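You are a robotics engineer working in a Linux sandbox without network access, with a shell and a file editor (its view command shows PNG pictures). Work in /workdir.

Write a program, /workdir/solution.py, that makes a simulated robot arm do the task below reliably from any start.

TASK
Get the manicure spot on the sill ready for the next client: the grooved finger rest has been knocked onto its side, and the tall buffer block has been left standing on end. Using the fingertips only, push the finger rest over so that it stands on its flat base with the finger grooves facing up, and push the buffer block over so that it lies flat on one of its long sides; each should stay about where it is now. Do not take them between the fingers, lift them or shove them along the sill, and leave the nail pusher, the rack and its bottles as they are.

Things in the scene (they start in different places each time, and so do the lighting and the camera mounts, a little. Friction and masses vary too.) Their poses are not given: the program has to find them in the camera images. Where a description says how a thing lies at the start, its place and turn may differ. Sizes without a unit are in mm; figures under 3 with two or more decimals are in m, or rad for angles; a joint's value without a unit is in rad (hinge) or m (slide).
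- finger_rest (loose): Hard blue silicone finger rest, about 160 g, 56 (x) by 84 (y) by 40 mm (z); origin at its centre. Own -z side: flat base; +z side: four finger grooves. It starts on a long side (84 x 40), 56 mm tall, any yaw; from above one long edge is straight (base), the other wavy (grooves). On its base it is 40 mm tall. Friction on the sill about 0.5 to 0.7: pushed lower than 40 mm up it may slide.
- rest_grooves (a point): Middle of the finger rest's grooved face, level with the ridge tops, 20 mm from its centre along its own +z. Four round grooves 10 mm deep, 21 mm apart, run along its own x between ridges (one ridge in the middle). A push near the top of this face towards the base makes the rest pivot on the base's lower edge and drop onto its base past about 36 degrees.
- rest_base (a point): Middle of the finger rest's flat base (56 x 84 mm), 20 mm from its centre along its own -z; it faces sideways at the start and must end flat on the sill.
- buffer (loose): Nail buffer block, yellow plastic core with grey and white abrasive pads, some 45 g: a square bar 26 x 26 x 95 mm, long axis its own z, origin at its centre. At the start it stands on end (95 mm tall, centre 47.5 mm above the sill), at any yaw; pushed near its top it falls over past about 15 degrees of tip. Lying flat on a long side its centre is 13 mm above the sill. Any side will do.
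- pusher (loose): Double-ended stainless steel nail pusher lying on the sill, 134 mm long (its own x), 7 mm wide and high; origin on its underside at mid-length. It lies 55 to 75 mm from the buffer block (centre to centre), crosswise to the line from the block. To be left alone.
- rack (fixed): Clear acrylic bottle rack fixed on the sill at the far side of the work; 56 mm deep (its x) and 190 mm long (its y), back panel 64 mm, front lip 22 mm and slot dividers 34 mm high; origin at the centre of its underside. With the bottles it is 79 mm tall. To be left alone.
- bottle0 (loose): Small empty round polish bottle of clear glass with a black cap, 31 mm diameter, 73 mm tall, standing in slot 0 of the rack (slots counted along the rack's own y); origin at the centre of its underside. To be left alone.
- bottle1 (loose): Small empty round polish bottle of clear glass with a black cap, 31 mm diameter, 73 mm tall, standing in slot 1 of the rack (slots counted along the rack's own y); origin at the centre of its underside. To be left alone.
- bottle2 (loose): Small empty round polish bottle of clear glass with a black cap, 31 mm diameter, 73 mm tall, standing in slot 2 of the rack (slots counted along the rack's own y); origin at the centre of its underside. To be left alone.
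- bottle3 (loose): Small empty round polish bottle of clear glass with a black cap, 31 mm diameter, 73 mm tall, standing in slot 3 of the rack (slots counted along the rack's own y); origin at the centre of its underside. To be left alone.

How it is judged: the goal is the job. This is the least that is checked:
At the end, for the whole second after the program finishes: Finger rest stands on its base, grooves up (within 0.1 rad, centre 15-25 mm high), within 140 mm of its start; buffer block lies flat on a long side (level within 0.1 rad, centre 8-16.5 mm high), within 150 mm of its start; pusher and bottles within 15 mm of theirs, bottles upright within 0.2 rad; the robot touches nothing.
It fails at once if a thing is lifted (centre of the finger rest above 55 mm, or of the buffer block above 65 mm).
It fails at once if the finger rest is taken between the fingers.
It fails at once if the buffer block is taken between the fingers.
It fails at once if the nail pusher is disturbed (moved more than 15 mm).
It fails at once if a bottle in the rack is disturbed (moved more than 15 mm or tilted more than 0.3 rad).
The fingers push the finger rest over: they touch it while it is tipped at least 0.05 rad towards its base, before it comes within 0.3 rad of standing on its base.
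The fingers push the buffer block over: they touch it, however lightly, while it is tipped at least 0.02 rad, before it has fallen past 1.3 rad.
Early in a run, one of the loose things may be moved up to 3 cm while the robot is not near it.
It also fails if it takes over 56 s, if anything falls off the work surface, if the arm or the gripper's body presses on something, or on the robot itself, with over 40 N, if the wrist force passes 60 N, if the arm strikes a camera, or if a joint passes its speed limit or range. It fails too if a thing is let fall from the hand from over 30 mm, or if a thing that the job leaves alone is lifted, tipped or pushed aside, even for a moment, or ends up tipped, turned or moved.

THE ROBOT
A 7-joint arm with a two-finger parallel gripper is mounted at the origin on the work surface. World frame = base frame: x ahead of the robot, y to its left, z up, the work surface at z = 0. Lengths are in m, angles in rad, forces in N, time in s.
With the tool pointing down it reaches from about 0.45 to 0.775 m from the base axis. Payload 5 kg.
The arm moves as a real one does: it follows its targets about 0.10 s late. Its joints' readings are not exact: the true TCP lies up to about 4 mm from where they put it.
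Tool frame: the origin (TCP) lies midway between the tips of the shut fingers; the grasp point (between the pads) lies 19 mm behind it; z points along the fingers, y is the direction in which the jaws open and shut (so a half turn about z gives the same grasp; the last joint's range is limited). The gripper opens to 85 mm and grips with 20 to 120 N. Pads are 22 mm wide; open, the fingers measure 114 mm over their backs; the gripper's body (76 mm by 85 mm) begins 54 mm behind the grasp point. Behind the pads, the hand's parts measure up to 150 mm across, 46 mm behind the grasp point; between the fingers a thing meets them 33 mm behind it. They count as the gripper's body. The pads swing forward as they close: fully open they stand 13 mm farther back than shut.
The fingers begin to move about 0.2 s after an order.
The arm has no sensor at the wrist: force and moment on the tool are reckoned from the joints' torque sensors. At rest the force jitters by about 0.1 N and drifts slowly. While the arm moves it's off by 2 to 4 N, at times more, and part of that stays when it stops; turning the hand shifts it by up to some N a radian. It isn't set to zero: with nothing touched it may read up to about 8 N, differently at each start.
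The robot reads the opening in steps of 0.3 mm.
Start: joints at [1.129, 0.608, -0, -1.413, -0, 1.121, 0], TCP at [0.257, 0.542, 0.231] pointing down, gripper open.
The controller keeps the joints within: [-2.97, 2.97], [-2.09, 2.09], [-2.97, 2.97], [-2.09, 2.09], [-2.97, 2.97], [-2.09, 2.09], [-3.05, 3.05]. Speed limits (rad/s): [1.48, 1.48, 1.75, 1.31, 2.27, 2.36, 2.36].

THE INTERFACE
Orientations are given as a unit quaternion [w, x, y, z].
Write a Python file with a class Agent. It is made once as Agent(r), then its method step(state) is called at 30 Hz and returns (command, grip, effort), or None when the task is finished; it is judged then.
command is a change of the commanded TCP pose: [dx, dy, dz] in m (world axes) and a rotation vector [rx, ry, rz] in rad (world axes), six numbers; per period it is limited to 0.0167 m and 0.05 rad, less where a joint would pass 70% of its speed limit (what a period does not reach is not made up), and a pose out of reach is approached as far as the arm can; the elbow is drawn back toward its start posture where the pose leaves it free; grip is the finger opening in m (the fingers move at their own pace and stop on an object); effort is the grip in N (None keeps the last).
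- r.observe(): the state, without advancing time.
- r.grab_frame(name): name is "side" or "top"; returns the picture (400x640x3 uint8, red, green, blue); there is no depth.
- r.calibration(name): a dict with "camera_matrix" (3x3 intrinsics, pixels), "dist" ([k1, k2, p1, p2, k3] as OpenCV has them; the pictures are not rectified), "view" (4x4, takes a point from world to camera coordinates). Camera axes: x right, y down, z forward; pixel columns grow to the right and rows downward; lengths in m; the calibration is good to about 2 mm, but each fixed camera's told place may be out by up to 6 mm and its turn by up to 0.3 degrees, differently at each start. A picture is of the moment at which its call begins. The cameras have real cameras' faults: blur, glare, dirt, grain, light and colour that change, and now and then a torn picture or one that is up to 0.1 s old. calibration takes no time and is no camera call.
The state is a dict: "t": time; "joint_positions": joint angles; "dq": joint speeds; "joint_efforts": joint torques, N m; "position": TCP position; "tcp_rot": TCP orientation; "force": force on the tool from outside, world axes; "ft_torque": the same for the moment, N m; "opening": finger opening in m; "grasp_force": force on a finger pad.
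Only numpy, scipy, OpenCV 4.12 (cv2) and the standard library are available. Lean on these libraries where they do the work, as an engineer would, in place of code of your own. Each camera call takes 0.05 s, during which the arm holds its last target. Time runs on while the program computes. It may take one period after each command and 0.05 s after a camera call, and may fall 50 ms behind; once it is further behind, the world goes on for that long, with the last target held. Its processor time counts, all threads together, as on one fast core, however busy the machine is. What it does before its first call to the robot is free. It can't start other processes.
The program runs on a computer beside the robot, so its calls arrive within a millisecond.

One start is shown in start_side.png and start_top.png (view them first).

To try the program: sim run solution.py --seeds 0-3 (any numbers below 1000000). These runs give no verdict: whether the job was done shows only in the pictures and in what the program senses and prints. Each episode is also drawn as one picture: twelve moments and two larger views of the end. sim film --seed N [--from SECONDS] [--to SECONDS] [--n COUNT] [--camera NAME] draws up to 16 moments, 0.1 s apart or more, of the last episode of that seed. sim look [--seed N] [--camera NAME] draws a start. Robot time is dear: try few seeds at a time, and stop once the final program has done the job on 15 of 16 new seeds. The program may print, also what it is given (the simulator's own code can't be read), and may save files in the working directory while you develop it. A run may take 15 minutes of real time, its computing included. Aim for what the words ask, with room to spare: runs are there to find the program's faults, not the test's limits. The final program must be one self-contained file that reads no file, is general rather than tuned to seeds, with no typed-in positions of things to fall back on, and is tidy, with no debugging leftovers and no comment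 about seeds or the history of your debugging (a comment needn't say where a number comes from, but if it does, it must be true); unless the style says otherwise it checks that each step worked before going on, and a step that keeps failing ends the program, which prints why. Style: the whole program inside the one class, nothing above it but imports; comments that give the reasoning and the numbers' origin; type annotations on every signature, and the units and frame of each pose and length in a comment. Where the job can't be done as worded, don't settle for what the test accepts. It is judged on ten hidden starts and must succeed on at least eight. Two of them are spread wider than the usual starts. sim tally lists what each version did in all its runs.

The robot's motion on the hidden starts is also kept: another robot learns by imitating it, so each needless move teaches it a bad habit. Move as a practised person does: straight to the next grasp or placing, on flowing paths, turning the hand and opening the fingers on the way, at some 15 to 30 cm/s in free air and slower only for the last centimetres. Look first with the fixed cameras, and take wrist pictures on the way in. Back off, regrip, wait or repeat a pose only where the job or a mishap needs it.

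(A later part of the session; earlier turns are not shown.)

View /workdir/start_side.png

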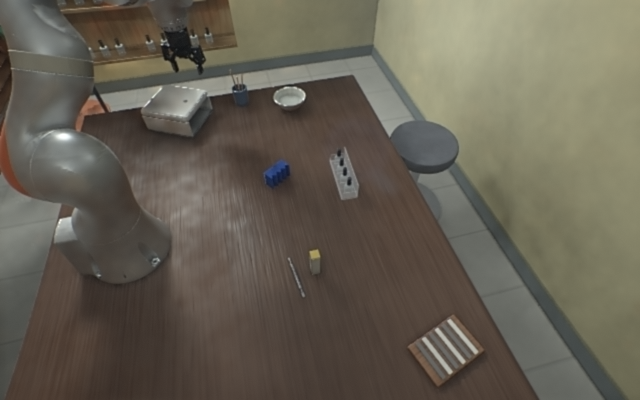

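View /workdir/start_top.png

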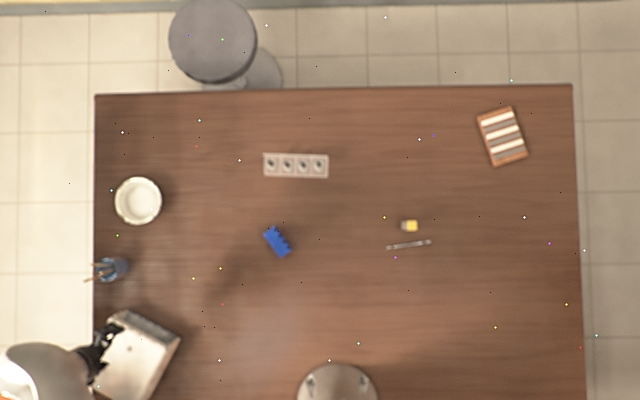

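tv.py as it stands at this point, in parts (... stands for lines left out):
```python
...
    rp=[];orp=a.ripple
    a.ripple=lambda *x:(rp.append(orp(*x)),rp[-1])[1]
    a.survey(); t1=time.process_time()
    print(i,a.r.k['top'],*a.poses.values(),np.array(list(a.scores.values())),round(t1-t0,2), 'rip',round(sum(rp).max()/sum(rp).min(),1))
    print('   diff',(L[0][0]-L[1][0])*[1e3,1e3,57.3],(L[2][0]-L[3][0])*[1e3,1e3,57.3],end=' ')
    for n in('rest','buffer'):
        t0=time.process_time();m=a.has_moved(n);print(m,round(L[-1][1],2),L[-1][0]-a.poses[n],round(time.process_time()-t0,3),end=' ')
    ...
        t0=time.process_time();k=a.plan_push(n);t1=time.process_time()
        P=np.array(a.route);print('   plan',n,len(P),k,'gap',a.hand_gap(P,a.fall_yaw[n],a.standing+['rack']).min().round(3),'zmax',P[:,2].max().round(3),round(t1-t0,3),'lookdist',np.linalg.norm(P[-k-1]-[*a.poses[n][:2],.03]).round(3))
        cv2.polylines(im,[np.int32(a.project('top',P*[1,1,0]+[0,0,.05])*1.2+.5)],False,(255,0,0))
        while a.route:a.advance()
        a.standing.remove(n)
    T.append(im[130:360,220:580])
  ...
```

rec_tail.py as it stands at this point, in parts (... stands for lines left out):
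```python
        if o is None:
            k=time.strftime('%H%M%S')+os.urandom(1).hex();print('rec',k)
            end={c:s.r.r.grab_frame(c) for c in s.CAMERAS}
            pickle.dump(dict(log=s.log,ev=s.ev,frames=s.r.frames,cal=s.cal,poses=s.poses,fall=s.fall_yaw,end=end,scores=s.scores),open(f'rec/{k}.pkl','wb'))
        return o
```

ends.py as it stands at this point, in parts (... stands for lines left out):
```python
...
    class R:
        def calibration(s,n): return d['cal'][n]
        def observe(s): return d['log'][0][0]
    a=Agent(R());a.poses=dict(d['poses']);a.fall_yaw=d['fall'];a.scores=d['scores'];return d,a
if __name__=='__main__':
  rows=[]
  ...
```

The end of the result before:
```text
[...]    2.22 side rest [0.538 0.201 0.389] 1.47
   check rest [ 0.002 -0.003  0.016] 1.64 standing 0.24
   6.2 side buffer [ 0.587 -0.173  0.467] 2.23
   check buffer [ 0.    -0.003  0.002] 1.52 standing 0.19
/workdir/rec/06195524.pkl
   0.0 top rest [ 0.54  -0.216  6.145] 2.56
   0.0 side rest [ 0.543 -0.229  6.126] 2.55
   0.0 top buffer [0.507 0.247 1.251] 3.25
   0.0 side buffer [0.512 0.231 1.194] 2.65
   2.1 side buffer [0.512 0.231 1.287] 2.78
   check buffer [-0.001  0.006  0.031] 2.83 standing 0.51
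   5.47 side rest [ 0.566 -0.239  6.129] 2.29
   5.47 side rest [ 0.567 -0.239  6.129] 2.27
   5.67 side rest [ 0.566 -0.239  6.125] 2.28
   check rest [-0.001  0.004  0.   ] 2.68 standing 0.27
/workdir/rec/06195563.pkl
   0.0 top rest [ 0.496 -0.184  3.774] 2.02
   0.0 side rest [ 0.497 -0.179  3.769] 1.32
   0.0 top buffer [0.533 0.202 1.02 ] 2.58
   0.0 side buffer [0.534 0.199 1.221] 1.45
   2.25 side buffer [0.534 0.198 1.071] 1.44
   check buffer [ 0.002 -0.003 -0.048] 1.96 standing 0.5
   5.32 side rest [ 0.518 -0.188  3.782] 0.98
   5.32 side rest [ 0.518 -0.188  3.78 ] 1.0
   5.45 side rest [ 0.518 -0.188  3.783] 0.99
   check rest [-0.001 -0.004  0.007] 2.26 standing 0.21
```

```bash
cd /workdir; mkdir -p watch2; sed -e 's#watch/#watch2/#' -e "s/st\['t'\]>8/st['t']>5/" -e 's/k%6/k%2/' probe2.py > probe3.py; sim run probe3.py --seeds 1-3 | grep -v -e peaks -e printed -e drawn| tr '\n' ' '; echo; cat > t3.py <<'E'
from tv import *
for f in sorted(glob.glob('watch/*'))+sorted(glob.glob('watch2/*')):
    d=pickle.load(open(f,'rb'));a=Agent(R(d));a.survey();print(f,a.poses['rest'])
    for n in('rest','buffer','pusher'):
        if n=='pusher':
            b=a.poses['buffer'][:2];P=np.array([a.find_bar(np.float32(im),n,np.array([b-.16,b+.16]),36,.11)[0] for im in d['top']])
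        else: P=np.array([a.locate('top',np.float32(im),n,a.poses[n],[0],.035)[0] for im in d['top']])
        m=np.linalg.norm(P[:,:2]-P[0,:2],axis=1)*1e3
        if m.max()>5: print('  ',n,' '.join(f'{t:.1f}:{x:.0f}' for t,x in zip(d['t'],m)),P[-1]-P[0])
E
python3 t3.py
```

```text
seed 1: ran (6.43 s)     b3dc6e seed 2: ran (6.43 s)     ae4540 seed 3: ran (6.43 s)     7dcba9 3 run 
watch/290d82.pkl [ 0.54  -0.174  0.382]
watch/2e4d45.pkl [ 0.525 -0.204  2.377]
watch/69a8df.pkl [ 0.554 -0.224  3.074]
watch/712251.pkl [0.574 0.159 2.371]
watch/c641c5.pkl [ 0.605 -0.212  0.326]
watch/d66519.pkl [0.609 0.228 0.615]
watch2/7dcba9.pkl [ 0.497 -0.182  3.774]
watch2/ae4540.pkl [0.525 0.19  0.401]
watch2/b3dc6e.pkl [ 0.541 -0.221  6.135]
```

```bash
cd /workdir; cat solution.py rec_tail.py > dev.py; cat >> dev.py <<'E'
_B=Agent
class Agent(_B):
    def step(s,st):
        if len(s.log)%2==1 and 'rest' in s.standing: s.r.grab_frame('side')
        return super().step(st)
E
sim run dev.py --seeds 1-3 | grep rec; mkdir -p rec2; for f in $(ls rec/* | tail -3); do mv $f rec2/; done; cat > t4.py <<'E'
from ends import *
for f in sorted(glob.glob('rec2/*')):
    d,a=load(f);p0=d['ev'][1][4];print(f,p0)
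    t=np.array([l[0]['t'] for l in d['log']]);P=np.array([l[0]['position'] for l in d['log']])
    o=[]
    for c,tt,im in d['frames'][6:]:
        if c!='side':continue
        p,s=a.locate('side',np.float32(im),'rest',p0,[0],.035);tcp=P[np.argmin(abs(t-tt))]
        o.append(f'{tt:.1f}s d{np.linalg.norm(tcp-[*p0[:2],.028])*100:.0f} m{np.linalg.norm((p-p0)[:2])*1e3:.0f}')
    print(' | '.join(o))
E
python3 t4.py
```

```text
    Traceback (most recent call last):
    rec 06244536
    rec 062415b0
    Traceback (most recent call last):
    rec 06243145
rec2/062415b0.pkl [0.524 0.191 0.393]
0.3s d49 m0 | 0.5s d49 m0 | 0.6s d48 m0 | 0.7s d48 m0 | 0.8s d47 m0 | 0.9s d46 m0 | 1.0s d44 m0 | 1.1s d42 m0 | 1.3s d41 m0 | 1.4s d39 m0 | 1.5s d37 m17 | 1.6s d36 m17 | 1.7s d34 m17 | 1.9s d32 m17 | 2.0s d31 m17 | 2.1s d29 m17 | 2.2s d28 m17 | 2.3s d26 m17 | 2.4s d24 m17 | 2.5s d23 m17 | 2.7s d21 m17 | 2.8s d20 m17 | 2.9s d18 m17 | 3.0s d17 m17 | 3.1s d15 m17 | 3.2s d14 m17 | 3.4s d12 m17 | 3.5s d11 m17 | 3.6s d10 m17 | 3.6s d10 m17 | 3.7s d9 m17 | 3.8s d8 m17 | 3.9s d8 m17 | 4.0s d7 m17 | 4.2s d6 m17 | 4.3s d6 m17 | 4.4s d6 m17 | 4.5s d6 m17 | 4.6s d6 m17 | 4.8s d6 m17 | 4.9s d6 m18 | 5.0s d5 m18 | 5.1s d5 m17 | 5.2s d5 m17 | 5.3s d4 m18 | 5.5s d3 m17 | 5.6s d3 m18 | 5.7s d3 m18 | 5.8s d2 m20 | 5.9s d2 m24 | 6.0s d2 m26 | 6.2s d2 m23 | 6.3s d2 m24 | 6.4s d2 m24 | 6.5s d2 m24 | 6.6s d2 m26 | 6.7s d3 m30 | 6.8s d3 m33 | 7.0s d3 m50 | 7.1s d3 m61 | 7.2s d4 m60 | 7.3s d4 m60 | 7.4s d4 m60 | 7.5s d5 m60 | 9.2s d31 m54
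Traceback (most recent call last):
  File "/workdir/t4.py", line 3, in <module>
    d,a=load(f);p0=d['ev'][1][4];print(f,p0)
        ~~~~^^^
  File "/workdir/ends.py", line 5, in load
    d=pickle.load(open(f,'rb'))
_pickle.UnpicklingError: pickle data was truncated
```

```bash
cd /workdir; rm rec2/*; sed -i "s/if len(s.log)%2==1 and 'rest' in s.standing/if len(s.log)%4==1 and 'rest' in s.standing/" dev.py; sim run dev.py --seeds 1,3 | grep -e rec -e rror; for f in $(ls rec/* | tail -2); do mv $f rec2/; done; ls rec rec2; python3 t4.py
```

```text
    rec 062541c5
    rec 0625345b
rec:
0619533b.pkl
061953b1.pkl
06195524.pkl
06195563.pkl

rec2:
0625345b.pkl
062541c5.pkl
rec2/0625345b.pkl [ 0.497 -0.179  3.769]
0.4s d79 m0 | 0.6s d78 m0 | 0.8s d77 m0 | 1.0s d75 m0 | 1.1s d72 m0 | 1.3s d68 m0 | 1.5s d65 m0 | 1.7s d62 m0 | 1.9s d59 m0 | 2.1s d56 m23 | 2.2s d53 m23 | 2.4s d50 m23 | 2.6s d46 m23 | 2.8s d43 m23 | 3.0s d41 m23 | 3.0s d40 m23 | 3.2s d37 m23 | 3.4s d35 m23 | 3.6s d34 m23 | 3.8s d34 m23 | 4.0s d35 m23 | 4.1s d36 m23 | 4.3s d37 m23 | 4.5s d37 m23 | 4.7s d38 m23 | 4.9s d39 m23 | 5.0s d39 m23 | 5.2s d40 m23 | 5.4s d39 m23 | 5.6s d38 m23 | 5.8s d35 m23 | 6.0s d31 m23 | 6.2s d28 m23 | 6.3s d25 m23 | 6.6s d21 m23 | 6.8s d18 m23 | 6.9s d15 m23 | 7.1s d12 m23 | 7.2s d12 m23 | 7.2s d10 m23 | 7.3s d10 m23 | 7.5s d9 m23 | 7.6s d7 m23 | 7.8s d6 m23 | 8.0s d6 m23 | 8.2s d7 m23 | 8.4s d8 m23 | 8.6s d8 m23 | 8.7s d6 m23 | 8.9s d6 m21 | 9.1s d5 m23 | 9.3s d5 m20 | 9.5s d4 m22 | 9.7s d4 m22 | 9.8s d4 m27 | 10.0s d4 m36 | 10.2s d4 m41 | 10.4s d4 m41
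rec2/062541c5.pkl [ 0.543 -0.229  6.126]
0.4s d85 m0 | 0.6s d85 m0 | 0.8s d83 m0 | 0.9s d81 m0 | 1.1s d78 m0 | 1.3s d75 m0 | 1.5s d72 m0 | 1.7s d69 m0 | 1.9s d66 m0 | 2.0s d63 m0 | 2.2s d60 m0 | 2.4s d58 m0 | 2.6s d55 m0 | 2.8s d52 m25 | 2.9s d51 m25 | 3.0s d50 m25 | 3.2s d47 m25 | 3.4s d46 m25 | 3.6s d46 m25 | 3.8s d46 m25 | 3.9s d46 m25 | 4.1s d46 m25 | 4.3s d47 m25 | 4.5s d47 m25 | 4.7s d47 m25 | 4.8s d48 m25 | 5.0s d48 m25 | 5.2s d47 m25 | 5.4s d45 m25 | 5.6s d42 m25 | 5.8s d39 m25 | 6.0s d36 m25 | 6.1s d32 m25 | 6.4s d28 m25 | 6.5s d26 m25 | 6.7s d23 m25 | 6.9s d20 m25 | 7.1s d17 m25 | 7.3s d14 m25 | 7.4s d11 m25 | 7.5s d11 m25 | 7.6s d10 m25 | 7.7s d9 m25 | 7.8s d8 m25 | 8.0s d7 m25 | 8.2s d6 m26 | 8.3s d6 m26 | 8.5s d5 m25 | 8.7s d5 m26 | 8.9s d3 m26 | 9.1s d2 m36 | 9.3s d2 m38 | 9.4s d2 m38 | 9.6s d2 m33 | 9.8s d2 m45 | 10.0s d3 m27 | 10.2s d3 m20 | 10.4s d4 m28 | 10.6s d5 m41
```

```bash
cd /workdir; python3 - <<'E'
s=open('solution.py').read()
def between(a,b,new):
    global s
    i=s.index(a);j=s.index(b,i);s=s[:i]+new+s[j:]
def rep(a,b):
    global s
    assert s.count(a)==1,a
    s=s.replace(a,b)
rep("from typing import Generator, Iterator, Optional\n","from itertools import product\nfrom typing import Generator, Iterator, Optional\n")
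between("    # Strokes as","    FINGER_BACK",'''    # Control points of the strokes: [distance of the finger's back past the pushed face, height of the tip], m.
    # The rest pivots on its far edge, so the touched point rises at about 40 degrees at first. A level
    # push would rub down on it and could shove it; this stroke rises with it. It meets the face 39 to
    # 49 mm up even if that is 8 mm off, and ends some 12 mm past the 40 mm that tip it by 36 degrees.
    # The buffer, touched 78 mm up, falls after 78 mm * tan(15 deg) = 21 mm; 15 mm more allow for pose error.
    STROKES = {"rest": np.array([[-0.018, 0.036], [-0.012, 0.036], [0.0, 0.044], [0.022, 0.057], [0.052, 0.061]]),
               "buffer": np.array([[-0.018, 0.078], [0.0, 0.078], [0.020, 0.078], [0.036, 0.082]])}
''')
between("    FREE_SPEED =","    FORCE_LIMIT",'''    FREE_SPEED = 0.25  # m/s
    RADIAL_SPEED = 0.14  # m/s from or to the base; keeps the elbow under 70% of its limit with the arm stretched
    PUSH_SPEED = 0.07  # m/s; slow enough that the things are pushed over, not flicked
    ACCELERATION = 0.8  # m/s^2
    TURN_SPEED = 1.05  # rad/s; with the base's turn added, the last joint stays under 70% of its limit
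''')
between("    def job(","    @staticmethod\n    def curve",'''    def job(self) -> Iterator[tuple]:
        """Push the nearer thing, then the other; a push that did not work is made again."""
        self.survey()
        self.standing = sorted(self.STROKES, key=lambda name: np.linalg.norm(self.poses[name][:2] - self.target[:2]))
        pushes = dict.fromkeys(self.standing, 0)
        while self.standing or self.unchecked:
            if not self.standing:
                yield from self.withdraw(self.unchecked)
                for name in list(self.unchecked):
                    if not (self.check(name) or self.check(name)):
                        raise self.Failure(f"cannot see how the {name} lies after its push")
                continue
            name = self.standing[0]
            if pushes[name] == self.MAX_PUSHES:
                raise self.Failure(f"the {name} is still standing after {self.MAX_PUSHES} pushes")
            if (yield from self.topple(name)):
                pushes[name] += 1
                self.unchecked.append(self.standing.pop(0))
        print("Done: the rest stands on its base and the buffer lies flat.")

    def topple(self, name: str) -> Generator[tuple, None, bool]:
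        """Go to a thing and push it over. False if, on the way, the push before is seen to have failed."""
        left_at_look = self.plan_push(name)
        earlier = list(self.unchecked)
        while self.route:
            yield self.advance()
            if earlier and len(self.route) > left_at_look and self.in_view("top", earlier[0], self.state["position"]):
                self.check(earlier.pop(0))
                if self.standing[0] != name:
                    return False
            elif len(self.route) == left_at_look and self.has_moved(name):
                self.plan_push(name)
                earlier, left_at_look = [], -1
        return True

    def withdraw(self, names: list) -> Iterator[tuple]:
        """Rise from the last stroke and stop at the nearest place that shows the things to the top camera."""
        height = self.BOXES["buffer"][2] + 0.035  # above everything, even a buffer left standing
        for distance in np.arange(0.04, 0.40, 0.02):
            ends = [np.r_[self.target[:2] + distance * self.heading(a), height] for a in np.arange(16) * np.pi / 8]
            ends = [end for end in ends if self.reachable(end) and all(self.in_view("top", n, end) for n in names)]
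            if ends:
                break
        else:
            raise self.Failure("no place within reach leaves the top camera a view of the things")
        end = max(ends, key=lambda point: point @ self.velocity)
        lead = self.target + 0.2 * self.velocity
        path = self.curve([self.target, lead, np.r_[0.8 * lead[:2] + 0.2 * end[:2], height], end])
        self.route = self.timed(path, np.r_[np.full(len(path) - 1, self.FREE_SPEED), 0])
        self.route.extend([end] * 4)  # the arm follows 0.1 s late
        while self.route:
            yield self.advance()
        # At rest, any part of a command that the arm could not follow shows, and is forgotten.
        self.target = np.array(self.state["position"], float)

    # ------------------------------------------------------------------ planning

    def plan_push(self, name: str) -> int:
        """Lay the route to and through a thing's stroke. Returns how many periods are left at the last look."""
        yaw = self.fall_yaw[name] = self.poses[name][2] if name == "rest" else self.choose_fall()
        stroke = self.stroke(name, yaw)
        things = ["pusher", "rack", *self.standing]
        if self.hand_gap(stroke, yaw, [other for other in things if other != name]).min() < 0:
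            raise self.Failure(f"the fingers have no room to push the {name}")
        self.yaw_goal = self.hand_yaw(stroke[0], yaw)

        # Of the approach curves that keep clear, take the quickest; if none quite does, the clearest.
        options = []
        for path in self.approaches(stroke[0], yaw):
            gaps = self.hand_gap(path, yaw, things)
            # 25 mm of room is wanted, tapering to what the curve's ends have.
            wanted = [gaps[end] - 0.003 + 0.25 * np.linalg.norm(path - path[end], axis=1) for end in (0, -1)]
            lack = max(0.0, np.max(np.minimum(0.025, np.minimum(*wanted)) - gaps))
            # The hand must have finished turning when the stroke begins.
            length = np.linalg.norm(np.diff(path, axis=0), axis=1).sum()
            speed = min(self.FREE_SPEED, length / (abs(self.yaw_goal - self.yaw) / self.TURN_SPEED + 0.1))
            route = self.timed(np.vstack([path, stroke]), np.repeat([speed, self.PUSH_SPEED], [len(path) - 1, len(stroke) + 1]))
            options.append((lack, len(route), route))
        self.route = min(options, key=lambda option: option[:2])[2]

        # The thing may be moved by 30 mm while the hand is away. So look as late as the side camera
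        # can see it, but with 60 mm left between it and the hand in which to change course.
        near = np.argmax(self.hand_gap(np.array(self.route), yaw, [name]) < 0.06)
        last = next((i for i in range(near - 1, -1, -1) if self.in_view("side", name, self.route[i])), None)
        return -1 if last is None else len(self.route) - 1 - last

    def stroke(self, name: str, yaw: float) -> np.ndarray:
        """TCP positions of the push along the heading yaw."""
        past, height = self.curve(self.STROKES[name]).T
        along = past - self.BOXES[name][0] - self.FINGER_BACK
        return np.c_[self.poses[name][:2] + np.outer(along, self.heading(yaw)), height]

    def hand_yaw(self, point: np.ndarray, yaw: float) -> float:
        """Heading of tool x for a push along yaw at a TCP position.

        Tool y goes along the push, so that one finger's 22 mm wide back does it and nothing can get between
        the fingers. Of the two ways round, this is the smaller turn that the last joint allows; with the
        tool down, that joint's angle is the bearing from the base less the tool's heading.
        """
        bearing = np.arctan2(point[1], point[0])
        headings = [h for h in yaw + np.pi * np.arange(-4.5, 5) if abs(bearing - h) < 2.7]
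        return min(headings, key=lambda h: abs(h - self.yaw))

    def choose_fall(self) -> float:
        """Heading square to one of the buffer's faces along which it has room to fall."""
        pose, others = self.poses["buffer"], ["pusher", "rack", "rest"]
        merits = {}
        for yaw in pose[2] + np.arange(4) * np.pi / 2:
            # It comes down as far as 108 mm ahead of its centre and may slide on a little.
            landing = np.c_[pose[:2] + np.outer(np.linspace(0.04, 0.12, 9), self.heading(yaw)), np.zeros(9)]
            room = min(self.box_distance(landing, other).min() for other in others) - self.BOXES["buffer"][1]
            stroke = self.stroke("buffer", yaw)
            room = min(room, 2 * self.hand_gap(stroke, yaw, others).min())
            if room > 0.01 and self.reachable(stroke[0]) and self.reachable(stroke[-1]):
                # 60 mm is ample even if a neighbour is moved by 30 mm; beyond that, less travel and turning win.
                effort = 0.1 * np.linalg.norm(stroke[0] - self.target) + 0.003 * abs(self.hand_yaw(stroke[0], yaw) - self.yaw)
                merits[yaw] = min(room, 0.06) - effort
        if not merits:
            raise self.Failure("the buffer has no room to fall in any direction")
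        return max(merits, key=merits.get)

    def approaches(self, entry: np.ndarray, yaw: float) -> Iterator[np.ndarray]:
        """Smooth curves that carry on the present motion, arch over and run level into a stroke's first point."""
        lead = self.target + min(0.25, 0.03 / (np.linalg.norm(self.velocity) + 1e-6)) * self.velocity
        for run_in, arch in product((0.012, 0.025, 0.045), (0.05, 0.08, 0.11, 0.15)):
            behind = entry - np.r_[run_in * self.heading(yaw), 0]
            over = behind + [0, 0, arch]
            climb = 0.75 * lead + 0.25 * over
            climb[2] = max(climb[2], over[2] - 0.02)
            yield self.curve([self.target, lead, climb, over, behind, entry], 3)

''')
between("    def curve(","    def advance",'''    def curve(controls: list, degree: int = 2) -> np.ndarray:
        """Points on the B-spline from the first control point to the last."""
        spans = len(controls) - degree
        knots = np.pad(np.arange(spans + 1), degree, mode="edge")
        return BSpline(knots, np.array(controls), degree)(np.linspace(0, spans, 25 * spans + 1))

    def timed(self, path: np.ndarray, limits: np.ndarray) -> deque:
        """One TCP position per period along a path: within its speed limits (m/s), slowing ahead of bends."""
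        keep = np.r_[True, np.linalg.norm(np.diff(path, axis=0), axis=1) > 1e-6]
        path, limits = path[keep], limits[keep]
        lengths = np.linalg.norm(np.diff(path, axis=0), axis=1)
        travelled = np.r_[0, np.cumsum(lengths)]
        curvature = np.linalg.norm(np.gradient(np.gradient(path, travelled, axis=0), travelled, axis=0), axis=1)
        radial = np.abs(np.gradient(np.hypot(path[:, 0], path[:, 1]), travelled))
        speeds = np.min([limits, np.sqrt(self.ACCELERATION / (curvature + 1e-6)), self.RADIAL_SPEED / (radial + 1e-6)], axis=0)
        speeds[0] = np.linalg.norm(self.velocity)
        gain = 2 * self.ACCELERATION * travelled  # v^2 changes by at most 2 a s, forwards and backwards
        squared = np.minimum.accumulate(speeds ** 2 - gain) + gain
        squared = np.minimum.accumulate((squared + gain)[::-1])[::-1] - gain
        speeds = np.sqrt(np.maximum(squared, 0))
        times = np.r_[0, np.cumsum(2 * lengths / (speeds[1:] + speeds[:-1]))]
        ticks = np.arange(1, int(times[-1] / self.PERIOD) + 1) * self.PERIOD
        return deque(np.stack([np.interp(ticks, times, axis) for axis in path.T], axis=1))

''')
rep('''        self.fall_yaw: dict''','''        self.unchecked: list = []  # things pushed but not yet seen to have fallen
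        self.fall_yaw: dict''')
rep("0.02], 0.06\n","0.02], 0.07\n")
between("        guess = self.outline_rest(images","        # The pusher's centre",'''        # Pushing the rest the wrong way cannot be undone, so two cues say which face is grooved:
        # which way round the shape fits better, and along which edge the picture ripples.
        guess = self.outline_rest(images["top"], rest_xy)
        ways = [{cam: self.locate(cam, images[cam], "rest", guess + [0, 0, flip], [0], 0.018) for cam in self.CAMERAS}
                for flip in (0, np.pi)]
        merits = [sum(score for _, score in fits.values())
                  + np.log(sum(self.ripple(cam, images[cam], pose) for cam, (pose, _) in fits.items())) for fits in ways]
        if abs(merits[0] - merits[1]) < 0.5:
            return "cannot tell which face of the rest is grooved"
        buffer_fits = {cam: self.locate(cam, images[cam], "buffer", np.r_[buffer_xy, 0], np.arange(6) * np.pi / 12, 0.018)
                       for cam in self.CAMERAS}

        for name, fits in (("rest", ways[np.argmax(merits)]), ("buffer", buffer_fits)):
            (top, top_score), (side, side_score) = fits["top"], fits["side"]
            # Calibration errors can set the two cameras some 25 mm apart.
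            if top_score + side_score < 2 * self.LEAST_SCORE or np.linalg.norm(top[:2] - side[:2]) > 0.03:
                return f"the cameras do not agree on a standing {name}"
            # The better fit has more say in the yaw.
            yaw = top[2] + self.yaw_apart(name, side[2], top[2]) * side_score ** 2 / (top_score ** 2 + side_score ** 2)
            self.poses[name] = np.r_[self.TRUST["top"] * top[:2] + self.TRUST["side"] * side[:2], yaw]
            for cam, (pose, _) in fits.items():
                self.offsets[name, cam] = np.r_[pose[:2] - self.poses[name][:2], 0]

''')
rep('''            self.scores[name, "top"] = contrast\n''','')
between('''        self.scores: dict''','''        self.standing: list''','')
rep("    MAX_PUSHES = 3  # per thing\n","    MAX_PUSHES = 3  # per thing\n    LEAST_SCORE = 0.6  # of a believable fit; a true one scores about 1 to 4 (see locate)\n")
between("    def has_moved","    def picture",'''    def has_moved(self, name: str) -> bool:
        """Last look on the way in. A picture may be torn, so a new pose counts only when it is seen twice."""
        offset = self.offsets[name, "side"]
        known = last = self.poses[name]
        for _ in range(4):
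            seen, score = self.locate("side", self.picture("side", 1), name, known + offset, [-0.3, 0, 0.3], 0.04)
            if score < self.LEAST_SCORE:
                continue
            seen -= offset
            # The buffer's small top gives a coarse yaw, and it falls well enough if pushed a little askew.
            turned = abs(self.yaw_apart(name, seen[2], last[2])) > (0.15 if name == "rest" else 0.4)
            if np.linalg.norm(seen[:2] - last[:2]) < 0.005 and not turned:
                self.poses[name] = last
                break
            last = seen
        return self.poses[name] is not known

    def check(self, name: str) -> bool:
        """Judge a push in the top picture; False if the picture does not tell.

        A thing that is still standing goes back to the head of the queue, with its new pose.
        That verdict needs the second, more thorough look.
        """
        offset = self.offsets[name, "top"]
        landing = self.landing(name) + offset
        halfway = np.r_[(landing[:2] + self.poses[name][:2] + offset[:2]) / 2, self.poses[name][2]]
        for frames, turns, spread in ((1, [0], 0.035), (3, np.linspace(-1.2, 1.2, 11), 0.07)):
            image = self.picture("top", frames)
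            _, fallen = self.locate("top", image, f"fallen {name}", landing, turns, spread)
            pose, standing = self.locate("top", image, name, halfway, turns, spread + 0.015)
            if fallen > max(standing + (0.3 if frames == 1 else 0), self.LEAST_SCORE):
                self.unchecked.remove(name)
                return True
        if standing < max(fallen + 0.2, self.LEAST_SCORE):
            return False
        print(f"The {name} is still standing.")
        self.poses[name] = pose - offset
        self.unchecked.remove(name)
        self.standing.insert(0, name)
        return True

''')
between("    def ripple","        x, y = np.meshgrid",'''    def ripple(self, cam: str, image: np.ndarray, pose: np.ndarray) -> float:
        """Strength of the grooves' 21 mm wave along the top edge where this pose of the rest would have them."""
        across, along = np.linspace(-0.024, -0.006, 7), (np.arange(32) - 15.5) * 0.021 / 8  # in the rest's frame
''')
rep("return np.sqrt([power[:7].mean(), power[-7:].mean()])","return float(np.sqrt(power.mean()))")
rep('''"shades": shades + [max(shades) + 1] * 2,
                "centres": np.array([points[face].mean(axis=0) for face in faces])}''','''"shades": shades + [max(shades) + 1] * 2, "walls": n}''')
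between('''        return {"rest": self.prism''',"    def corners",'''        shapes = {"rest": self.prism(rest, 0.056, [0, 1, 2], [0, 1] + [2, 3] * 4 + [1]),
                  "fallen rest": self.prism(rest[::-1] * [-1, 1], 0.056, [2, 1, 0], [2, 3] * 4 + [1, 0, 1]),
                  "buffer": self.prism(square, 0.095, [0, 1, 2], [0, 1, 0, 1]),
                  "fallen buffer": self.prism(square, 0.095, [2, 1, 0], [0, 1, 0, 1])}
        # Lying down, the buffer shows a pad in a yellow rim about 3 mm wide; the rim stands out when the pad does not.
        lying = shapes["fallen buffer"]
        lying["points"] = np.vstack([lying["points"], np.c_[np.sign(square) * [0.0445, 0.010], np.full(4, 0.026)]])
        lying["normals"] = np.vstack([lying["normals"], [0, 0, 1]])
        lying["faces"].append([8, 9, 10, 11])
        lying["shades"].append(3)
        for shape in shapes.values():
            shape["centres"] = np.array([shape["points"][face].mean(axis=0) for face in shape["faces"]])
        return shapes

''')
rep('''        for i in [*np.argsort(-np.linalg.norm(to_eye[:-2], axis=1)), -2, -1]:  # far walls first, ends last
''','''        far_walls_first = np.argsort(-np.linalg.norm(to_eye[:model["walls"]], axis=1))
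        for i in [*far_walls_first, *range(model["walls"], len(facing))]:
''')
rep('''        return self.detail(cv2.GaussianBlur(np.float32(layers) / 255, (5, 5), 1.0 if cam == "top" else 0.7))''','''        return self.detail(cv2.GaussianBlur(np.float32(layers) / 255, (7, 7), self.BLUR[cam]))''')
rep('''    AREA = np.array''','''    BLUR = {"top": 1.3, "side": 0.9}  # pixels; about what makes drawn shapes match sample pictures
    AREA = np.array''')
between("        patches = np.lib","            if left.min() < least",'''        channels = cv2.split(scene)
        best, least = guess, np.inf
        for pose in poses:
            # With orthonormal layers, the least-squares fit at every shift is just a set of correlations.
            layers = self.render(cam, shape, pose, window)
            layers = np.float32(layers @ self.whitener(layers.reshape(-1, layers.shape[2]), 0.01))
            match = np.array([[cv2.matchTemplate(channel, layer, cv2.TM_CCORR).ravel() for channel in channels]
                              for layer in cv2.split(layers)]).T
            left = np.linalg.det(total - match @ match.transpose(0, 2, 1))
''')
i=s.index("        def covariance")
s=s[:i]+'''        # Whitening plays down colour directions that the shape cannot explain, such as shadow and wood grain.
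        # One grey level squared per pixel is added as a floor to the noise.
        white = self.whitener(misfit(np.zeros(3)), len(colours))

        def residual(change: np.ndarray) -> np.ndarray:
            return (misfit(change) @ white).ravel()

        # Over a pixel the misfit is nearly linear in the pose, so one set of central differences serves.
        slopes = np.stack([(residual(step) - residual(-step)) / 2 for step in np.eye(3)], axis=1)

        def jacobian(_: np.ndarray) -> np.ndarray:
            return slopes

        change = least_squares(residual, np.zeros(3), jacobian, method="lm", max_nfev=4).x
        before, after = (np.linalg.det(self.whitener(errors, len(colours))) for errors in (colours, misfit(change)))
        return guess + change * unit, float(2 * np.log(after / before))

    @staticmethod
    def whitener(rows: np.ndarray, floor: float) -> np.ndarray:
        """Matrix that makes the columns of rows orthonormal; floor keeps it finite for empty columns."""
        return np.linalg.cholesky(np.linalg.inv(rows.T @ rows + floor * np.eye(rows.shape[1])))
'''
open('solution.py','w').write(s)

t=open('tv.py').read()
t=t.replace("np.array(list(a.scores.values()))","np.array([l[1] for l in L])").replace("'rip',round(sum(rp).max()/sum(rp).min(),1)","'merit',round(L[0][1]+L[1][1]-L[2][1]-L[3][1],2),round(np.log((rp[0]+rp[1])/(rp[2]+rp[3])),2)").replace("(L[2][0]-L[3][0])","(L[4][0]-L[5][0])")
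t=t.replace("        while a.route:a.advance()","        V=np.linalg.norm(np.diff(P,axis=0),axis=1)*3000;print('      v',V[::3].round().astype(int));print('      z',(P[::3,2]*1e3).round().astype(int))\n        while a.route:a.advance()")
open('tv.py','w').write(t)
t=open('rec_tail.py').read()
i=t.index("    def check");j=t.index("    def step")
t=t[:i]+'''    def check(s,name):
        k=len(s.r.frames);p=s.poses[name].copy();o=super().check(name)
        s.ev.append((s.state['t'],'check',name,s.r.frames[k][2],p,s.fall_yaw[name],o)); return o
'''+t[j:]
t=t.replace(",scores=s.scores","")
open('rec_tail.py','w').write(t)
t=open('ends.py').read().replace(";a.scores=d['scores']","");open('ends.py','w').write(t)
E
OPENBLAS_NUM_THREADS=1 python3 tv.py > tv.txt; grep -v -e '  v ' -e '  z ' tv.txt; sed -n 1,40p tv.txt | grep -e '  v ' -e '  z '
```

View /workdir/o.png

```text
0 3 [0.595 0.162 0.12 ] [ 0.581 -0.18   1.346] [0.746 0.041 1.571] [ 0.59  -0.101  0.   ] [2.238 2.109 1.561 1.772 4.556 1.616] 0.69 merit 1.01 2.34
   diff [7.499 4.193 0.013] [8.199 3.302 1.514] False 2.07 [ 0.    -0.    -0.004] 0.124 False 1.68 [0.001 0.    0.001] 0.073 
   plan rest 104 45 gap -0.01 zmax 0.231 0.013 lookdist 0.109
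   plan buffer 77 38 gap -0.011 zmax 0.116 0.014 lookdist 0.119
1 3 [ 0.541 -0.221  6.136] [0.509 0.241 1.241] [ 0.681 -0.013  1.44 ] [0.563 0.236 1.134] [1.983 1.421 2.996 2.677 3.606 2.861] 0.46 merit -2.27 -2.58
   diff [-2.73  13.191 -0.17 ] [-4.524 15.341  3.77 ] False 2.67 [ 0.     0.    -0.014] 0.134 False 2.9 [0. 0. 0.] 0.07 
   plan buffer 90 41 gap -0.011 zmax 0.231 0.016 lookdist 0.133
   plan rest 98 49 gap -0.01 zmax 0.086 0.015 lookdist 0.125
2 3 [ 0.497 -0.182  3.776] [0.533 0.201 1.052] [0.741 0.082 1.833] [0.499 0.154 2.531] [1.445 1.059 2.524 1.46  2.958 1.471] 0.52 merit -1.48 -1.42
   diff [-0.414 -3.318  0.596] [ -1.43    3.415 -11.289] False 1.46 [-0.    -0.    -0.005] 0.118 False 1.54 [0. 0. 0.] 0.056 
   plan buffer 92 40 gap -0.011 zmax 0.231 0.011 lookdist 0.128
   plan rest 88 44 gap -0.01 zmax 0.086 0.013 lookdist 0.107
3 3 [0.556 0.179 0.754] [ 0.534 -0.216  0.968] [0.723 0.112 1.963] [ 0.504 -0.274  2.531] [2.904 1.488 1.651 1.286 4.31  2.099] 0.51 merit 1.45 2.08
   diff [1.514 1.058 1.181] [-0.545  3.165 -0.376] False 1.55 [ 0.    -0.001 -0.007] 0.121 False 1.96 [ 0.     0.    -0.016] 0.078 
   plan rest 104 50 gap -0.01 zmax 0.231 0.014 lookdist 0.121
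   plan buffer 115 49 gap -0.011 zmax 0.144 0.019 lookdist 0.131
4 3 [0.525 0.189 0.405] [ 0.587 -0.176  0.47 ] [0.784 0.084 1.833] [ 0.528 -0.211  2.007] [1.938 1.568 1.379 1.308 3.809 2.796] 0.51 merit 0.82 2.23
   diff [ 1.056 -2.614  0.524] [ 1.294 -4.547 -0.089] False 1.57 [0. 0. 0.] 0.124 False 2.87 [ 0.     0.    -0.013] 0.079 
   plan rest 99 48 gap -0.01 zmax 0.231 0.016 lookdist 0.119
   plan buffer 83 41 gap -0.011 zmax 0.116 0.018 lookdist 0.12
5 3 [ 0.538 -0.223  1.585] [0.588 0.232 0.437] [ 0.782 -0.018  1.309] [0.521 0.189 2.007] [2.318 1.85  1.409 1.078 1.578 2.006] 0.48 merit 1.68 3.28
   diff [-1.221  0.012 -0.181] [3.11  2.143 0.867] False 1.79 [-0.     0.    -0.006] 0.146 False 2.1 [-0.001 -0.001 -0.018] 0.074 
   plan buffer 85 33 gap -0.011 zmax 0.231 0.019 lookdist 0.118
   plan rest 105 51 gap -0.01 zmax 0.131 0.016 lookdist 0.094
6 3 [0.518 0.218 2.627] [ 0.627 -0.221  0.316] [0.764 0.004 1.702] [ 0.634 -0.278  0.087] [1.584 1.985 1.219 1.598 2.024 2.676] 0.54 merit 0.75 1.68
   diff [-5.949 -4.649 -0.041] [-4.273 -5.807 -2.858] False 1.97 [ 0.    -0.     0.001] 0.124 False 2.69 [-0.    -0.     0.005] 0.071 
   plan rest 104 50 gap -0.01 zmax 0.231 0.012 lookdist 0.094
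   plan buffer 102 40 gap -0.011 zmax 0.172 0.013 lookdist 0.13
7 3 [ 0.522 -0.21   1.544] [0.536 0.22  0.723] [0.713 0.044 1.571] [0.498 0.271 0.524] [2.908 2.15  1.657 1.319 2.774 1.281] 0.42 merit 2.08 2.97
   diff [ 2.641 -5.146 -1.052] [ 3.676 -3.636 -5.143] False 2.16 [ 0.001  0.    -0.   ] 0.147 False 1.32 [0.    0.001 0.039] 0.074 
   plan buffer 81 33 gap -0.011 zmax 0.231 0.012 lookdist 0.124
   plan rest 102 50 gap -0.01 zmax 0.131 0.015 lookdist 0.092
8 3 [0.533 0.253 5.198] [ 0.538 -0.184  0.949] [ 0.739 -0.062  1.309] [ 0.589 -0.222  0.785] [1.343 1.972 2.575 2.105 3.586 2.833] 0.49 merit -1.37 -1.5
   diff [ 2.261 10.178  0.228] [1.844 3.892 0.51 ] False 2.11 [0. 0. 0.] 0.11 False 2.83 [0. 0. 0.] 0.088 
   plan rest 89 42 gap -0.01 zmax 0.231 0.021 lookdist 0.099
   plan buffer 89 41 gap -0.011 zmax 0.144 0.021 lookdist 0.128
9 3 [0.574 0.154 0.875] [ 0.57  -0.189  0.813] [ 0.705 -0.016  1.309] [ 0.509 -0.147  0.785] [2.938 1.81  1.579 1.406 3.254 2.081] 0.51 merit 1.76 1.64
   diff [ 1.705 -9.815  0.58 ] [ 1.481 -9.204  1.968] False 1.8 [-0.    -0.    -0.012] 0.118 False 2.07 [0. 0. 0.] 0.068 
   plan rest 108 50 gap -0.01 zmax 0.231 0.014 lookdist 0.117
   plan buffer 75 34 gap -0.011 zmax 0.116 0.011 lookdist 0.119
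10 3 [ 0.592 -0.199  5.105] [0.563 0.182 1.016] [0.712 0.174 1.44 ] [0.509 0.205 0.873] [0.95  1.151 1.359 1.621 1.02  1.831] 0.51 merit -0.88 -0.73
   diff [12.153 -1.65   0.052] [13.527  5.16  -1.411] False 1.66 [ 0.    -0.    -0.006] 0.188 False 1.83 [-0.     0.    -0.027] 0.096 
   plan buffer 91 36 gap -0.011 zmax 0.231 0.026 lookdist 0.127
   plan rest 99 43 gap -0.01 zmax 0.086 0.021 lookdist 0.097
11 3 [0.535 0.189 6.115] [ 0.497 -0.161  0.999] [ 0.711 -0.155  1.178] [ 0.459 -0.219  2.705] [1.687 0.863 2.84  1.262 1.878 1.965] 0.49 merit -1.55 -2.44
   diff [-2.878 -2.699  1.569] [-7.383 -4.309 -4.492] False 1.09 [ 0.001 -0.001 -0.022] 0.152 False 1.98 [-0.    -0.     0.016] 0.069 
   plan rest 96 44 gap -0.01 zmax 0.231 0.021 lookdist 0.108
   plan buffer 79 41 gap -0.011 zmax 0.116 0.021 lookdist 0.121
12 3 [ 0.545 -0.224  1.014] [0.495 0.27  0.559] [ 0.709 -0.101  1.702] [0.434 0.236 1.92 ] [2.949 1.961 1.844 1.09  3.333 3.02 ] 0.54 merit 1.98 2.59
   diff [ 3.882  0.074 -0.186] [ 9.045  1.006 -1.493] False 1.96 [-0.     0.     0.011] 0.128 False 3.03 [0. 0. 0.] 0.057 
   plan buffer 74 33 gap -0.011 zmax 0.231 0.013 lookdist 0.123
   plan rest 108 51 gap -0.01 zmax 0.131 0.01 lookdist 0.102
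13 3 [ 0.515 -0.193  1.66 ] [0.593 0.233 0.171] [ 0.751 -0.061  1.833] [0.52  0.227 1.484] [2.05  1.736 1.285 1.107 2.446 2.802] 0.42 merit 1.39 2.24
   diff [ 7.199  0.229 -0.575] [ 8.297  2.291 -0.392] False 1.78 [-0. -0. -0.] 0.132 False 2.75 [0. 0. 0.] 0.064 
   plan buffer 87 34 gap -0.011 zmax 0.231 0.019 lookdist 0.123
   plan rest 106 51 gap -0.01 zmax 0.131 0.015 lookdist 0.095
14 3 [0.546 0.204 6.248] [ 0.545 -0.227  0.555] [ 0.739 -0.095  1.178] [ 0.588 -0.286  0.524] [1.947 1.632 2.827 2.309 3.963 2.708] 0.42 merit -1.56 -2.1
   diff [2.623 6.044 1.231] [ 2.191  1.295 -0.588] False 2.3 [-0.    -0.    -0.008] 0.099 False 2.73 [0. 0. 0.] 0.07 
   plan rest 96 44 gap -0.01 zmax 0.231 0.011 lookdist 0.106
   plan buffer 82 35 gap -0.011 zmax 0.116 0.01 lookdist 0.12
15 3 [ 0.542 -0.184  5.538] [0.597 0.229 0.083] [0.71  0.069 1.702] [0.587 0.3   0.087] [1.467 1.039 2.493 1.388 2.698 1.919] 0.43 merit -1.38 -0.68
   diff [-0.398  6.125 -1.084] [ 1.12  10.318 -9.13 ] False 1.41 [ 0.     0.    -0.006] 0.13 False 1.92 [ 0.001  0.    -0.011] 0.056 
   plan buffer 88 35 gap -0.011 zmax 0.231 0.011 lookdist 0.126
   plan rest 90 46 gap -0.01 zmax 0.086 0.01 lookdist 0.116
16 3 [ 0.539 -0.174  0.385] [0.546 0.203 0.427] [0.783 0.117 1.963] [0.608 0.243 1.92 ] [2.54  1.815 1.479 1.185 3.333 1.282] 0.48 merit 1.69 2.47
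   diff [1.923 4.558 0.386] [1.658 3.534 4.281] False 1.84 [ 0.    -0.    -0.002] 0.138 False 1.28 [-0.    -0.    -0.091] 0.066 
   plan buffer 92 39 gap -0.011 zmax 0.231 0.02 lookdist 0.126
   plan rest 91 53 gap -0.01 zmax 0.103 0.015 lookdist 0.118
17 3 [ 0.525 -0.205  2.378] [0.564 0.221 0.907] [0.671 0.161 1.702] [0.509 0.27  0.698] [1.921 2.051 1.328 1.115 1.685 2.122] 0.52 merit 1.53 2.44
   diff [-3.72  -1.965 -0.237] [-1.328  0.554 -6.141] False 2.04 [0. 0. 0.] 0.122 False 2.13 [0.    0.001 0.004] 0.062 
   plan buffer 89 37 gap -0.011 zmax 0.231 0.018 lookdist 0.128
   plan rest 97 55 gap -0.01 zmax 0.103 0.015 lookdist 0.119
18 3 [ 0.554 -0.224  3.072] [0.556 0.158 1.365] [ 0.715 -0.06   1.44 ] [0.491 0.167 1.309] [2.382 2.278 1.863 1.265 2.719 1.914] 0.51 merit 1.53 2.08
   diff [-2.511 -2.013 -0.694] [ -1.842   5.764 -11.081] False 2.29 [0.    0.    0.003] 0.127 False 1.95 [ 0.    -0.001  0.006] 0.06 
   plan buffer 90 34 gap -0.011 zmax 0.231 0.017 lookdist 0.121
   plan rest 88 51 gap -0.01 zmax 0.086 0.009 lookdist 0.125
19 3 [0.575 0.159 2.364] [ 0.523 -0.195  0.714] [0.732 0.089 1.833] [ 0.563 -0.155  2.094] [3.072 1.853 1.61  1.524 4.181 1.83 ] 0.43 merit 1.79 2.94
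   diff [-3.224  7.744 -0.576] [-2.849  6.993 -1.447] False 1.86 [-0.     0.     0.002] 0.124 False 1.97 [ 0.     0.    -0.013] 0.066 
   plan rest 114 52 gap -0.01 zmax 0.231 0.01 lookdist 0.097
   plan buffer 77 35 gap -0.011 zmax 0.116 0.01 lookdist 0.121
20 3 [ 0.605 -0.212  0.326] [0.501 0.2   0.307] [0.723 0.043 1.702] [0.558 0.204 2.007] [2.935 1.863 2.204 1.13  1.066 1.485] 0.44 merit 1.46 2.85
   diff [ 1.37  -4.073  0.451] [ 1.838 -0.569 18.476] False 1.88 [-0.    -0.     0.004] 0.137 False 1.46 [ 0.    -0.    -0.032] 0.071 
   plan buffer 89 39 gap -0.011 zmax 0.231 0.012 lookdist 0.128
   plan rest 94 51 gap -0.01 zmax 0.086 0.011 lookdist 0.122
21 3 [0.609 0.228 0.617] [ 0.551 -0.212  0.446] [ 0.716 -0.025  1.571] [ 0.489 -0.233  2.269] [2.817 1.722 1.629 1.379 3.701 2.344] 0.44 merit 1.53 2.28
   diff [ 9.457 14.024  0.3  ] [9.002 9.584 0.356] False 1.73 [0. 0. 0.] 0.101 False 2.26 [-0.    0.    0.01] 0.065 
   plan rest 102 48 gap -0.01 zmax 0.231 0.011 lookdist 0.12
   plan buffer 98 43 gap -0.011 zmax 0.144 0.016 lookdist 0.129
      v [ 4 12 20 25 25 25 25 25 25 25 25 25 25 25 25 25 25 25 25 25 25 23 15  8  7  7  7  7  7  7  7  7  7  7  7]
      z [231 229 225 218 211 204 197 189 182 175 168 160 153 145 137 129 120 111 101  91  78  63  47  38  36  38  42  46  49  53  55  57  58  60  61]
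      v [ 7 13 20 25 25 25 25 25 25 25 25 25 25 25 25 19 13  8  7  7  7  7  7  7  7  7]
      z [ 62  65  72  81  89  96 101 106 110 113 115 116 116 115 110 101  89  80  78  78  78  78  78  79  80  81]
      v [ 4 12 20 25 25 25 25 25 25 25 25 25 25 25 25 25 25 25 25 24 16  9  7  7  7  7  7  7  7  7]
      z [231 230 228 224 220 216 212 208 203 199 195 190 185 179 173 166 157 147 133 115  96  83  78  78  78  78  78  78  79  81]
      v [ 7 13 21 25 25 25 25 25 25 25 25 25 25 25 25 25 25 25 25 22 14  8  7  7  7  7  7  7  7  7  7  7  7]
      z [82 84 85 85 86 86 86 86 86 86 86 85 85 84 83 81 79 75 69 59 47 38 36 38 42 46 49 53 55 57 58 60 61]
      v [ 4 12 20 25 25 25 25 25 25 25 25 25 25 25 25 25 25 25 25 25 19 11  7  7  7  7  7  7  7  7  7]
      z [231 230 227 222 216 211 205 200 194 189 183 177 171 165 159 152 145 137 127 116 101  88  80  78  78  78  78  78  79  80  81]
      v [ 5  8 16 24 25 25 25 25 25 25 25 25 25 25 25 25 21 14  8  7  7  7  7  7  7  7  7  7  7]
      z [82 84 85 86 86 86 86 86 86 86 85 84 82 80 76 70 58 45 37 36 39 43 47 50 53 55 57 59 60 61]
      v [ 4 12 20 25 25 25 25 25 25 25 25 25 25 25 25 25 25 25 25 25 25 22 14  8  7  7  7  7  7  7  7  7  7  7  7]
      z [231 229 225 218 211 204 197 189 182 175 167 160 152 145 137 129 120 111 101  90  78  62  48  38  36  38  42  45  49  52  55  57  58  59  60]
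      v [ 6 11 18 18 18 18 18 18 18 18 18 18 18 18 18 18 18 18 18 18 18 18 18 18 18 18 18 18 17 12  7  7  7  7  7  7  7  7]
      z [ 61  66  74  83  91  98 104 110 116 120 125 129 132 135 137 139 141 142 143 144 144 143 142 140 137 133 126 116 102  88  79  78  78  78  78  78  79  80  82]
      v [ 4 12 20 25 25 25 25 25 25 25 25 25 25 25 25 25 25 25 25 25 17  9  7  7  7  7  7  7  7  7  7  7  7]
      z [231 229 224 217 209 201 193 185 177 169 161 153 145 136 127 117 107  96  84  69  52  40  36  37  41  44  48  51  54  56  58  59  60]
      v [ 7 12 21 25 25 25 25 25 25 25 25 25 25 25 25 25 25 19 12  8  7  7  7  7  7  7  7  7]
      z [ 61  65  71  79  87  93  98 103 107 110 113 115 116 116 116 114 110 101  89  81  78  78  78  78  78  79  80  81]
```

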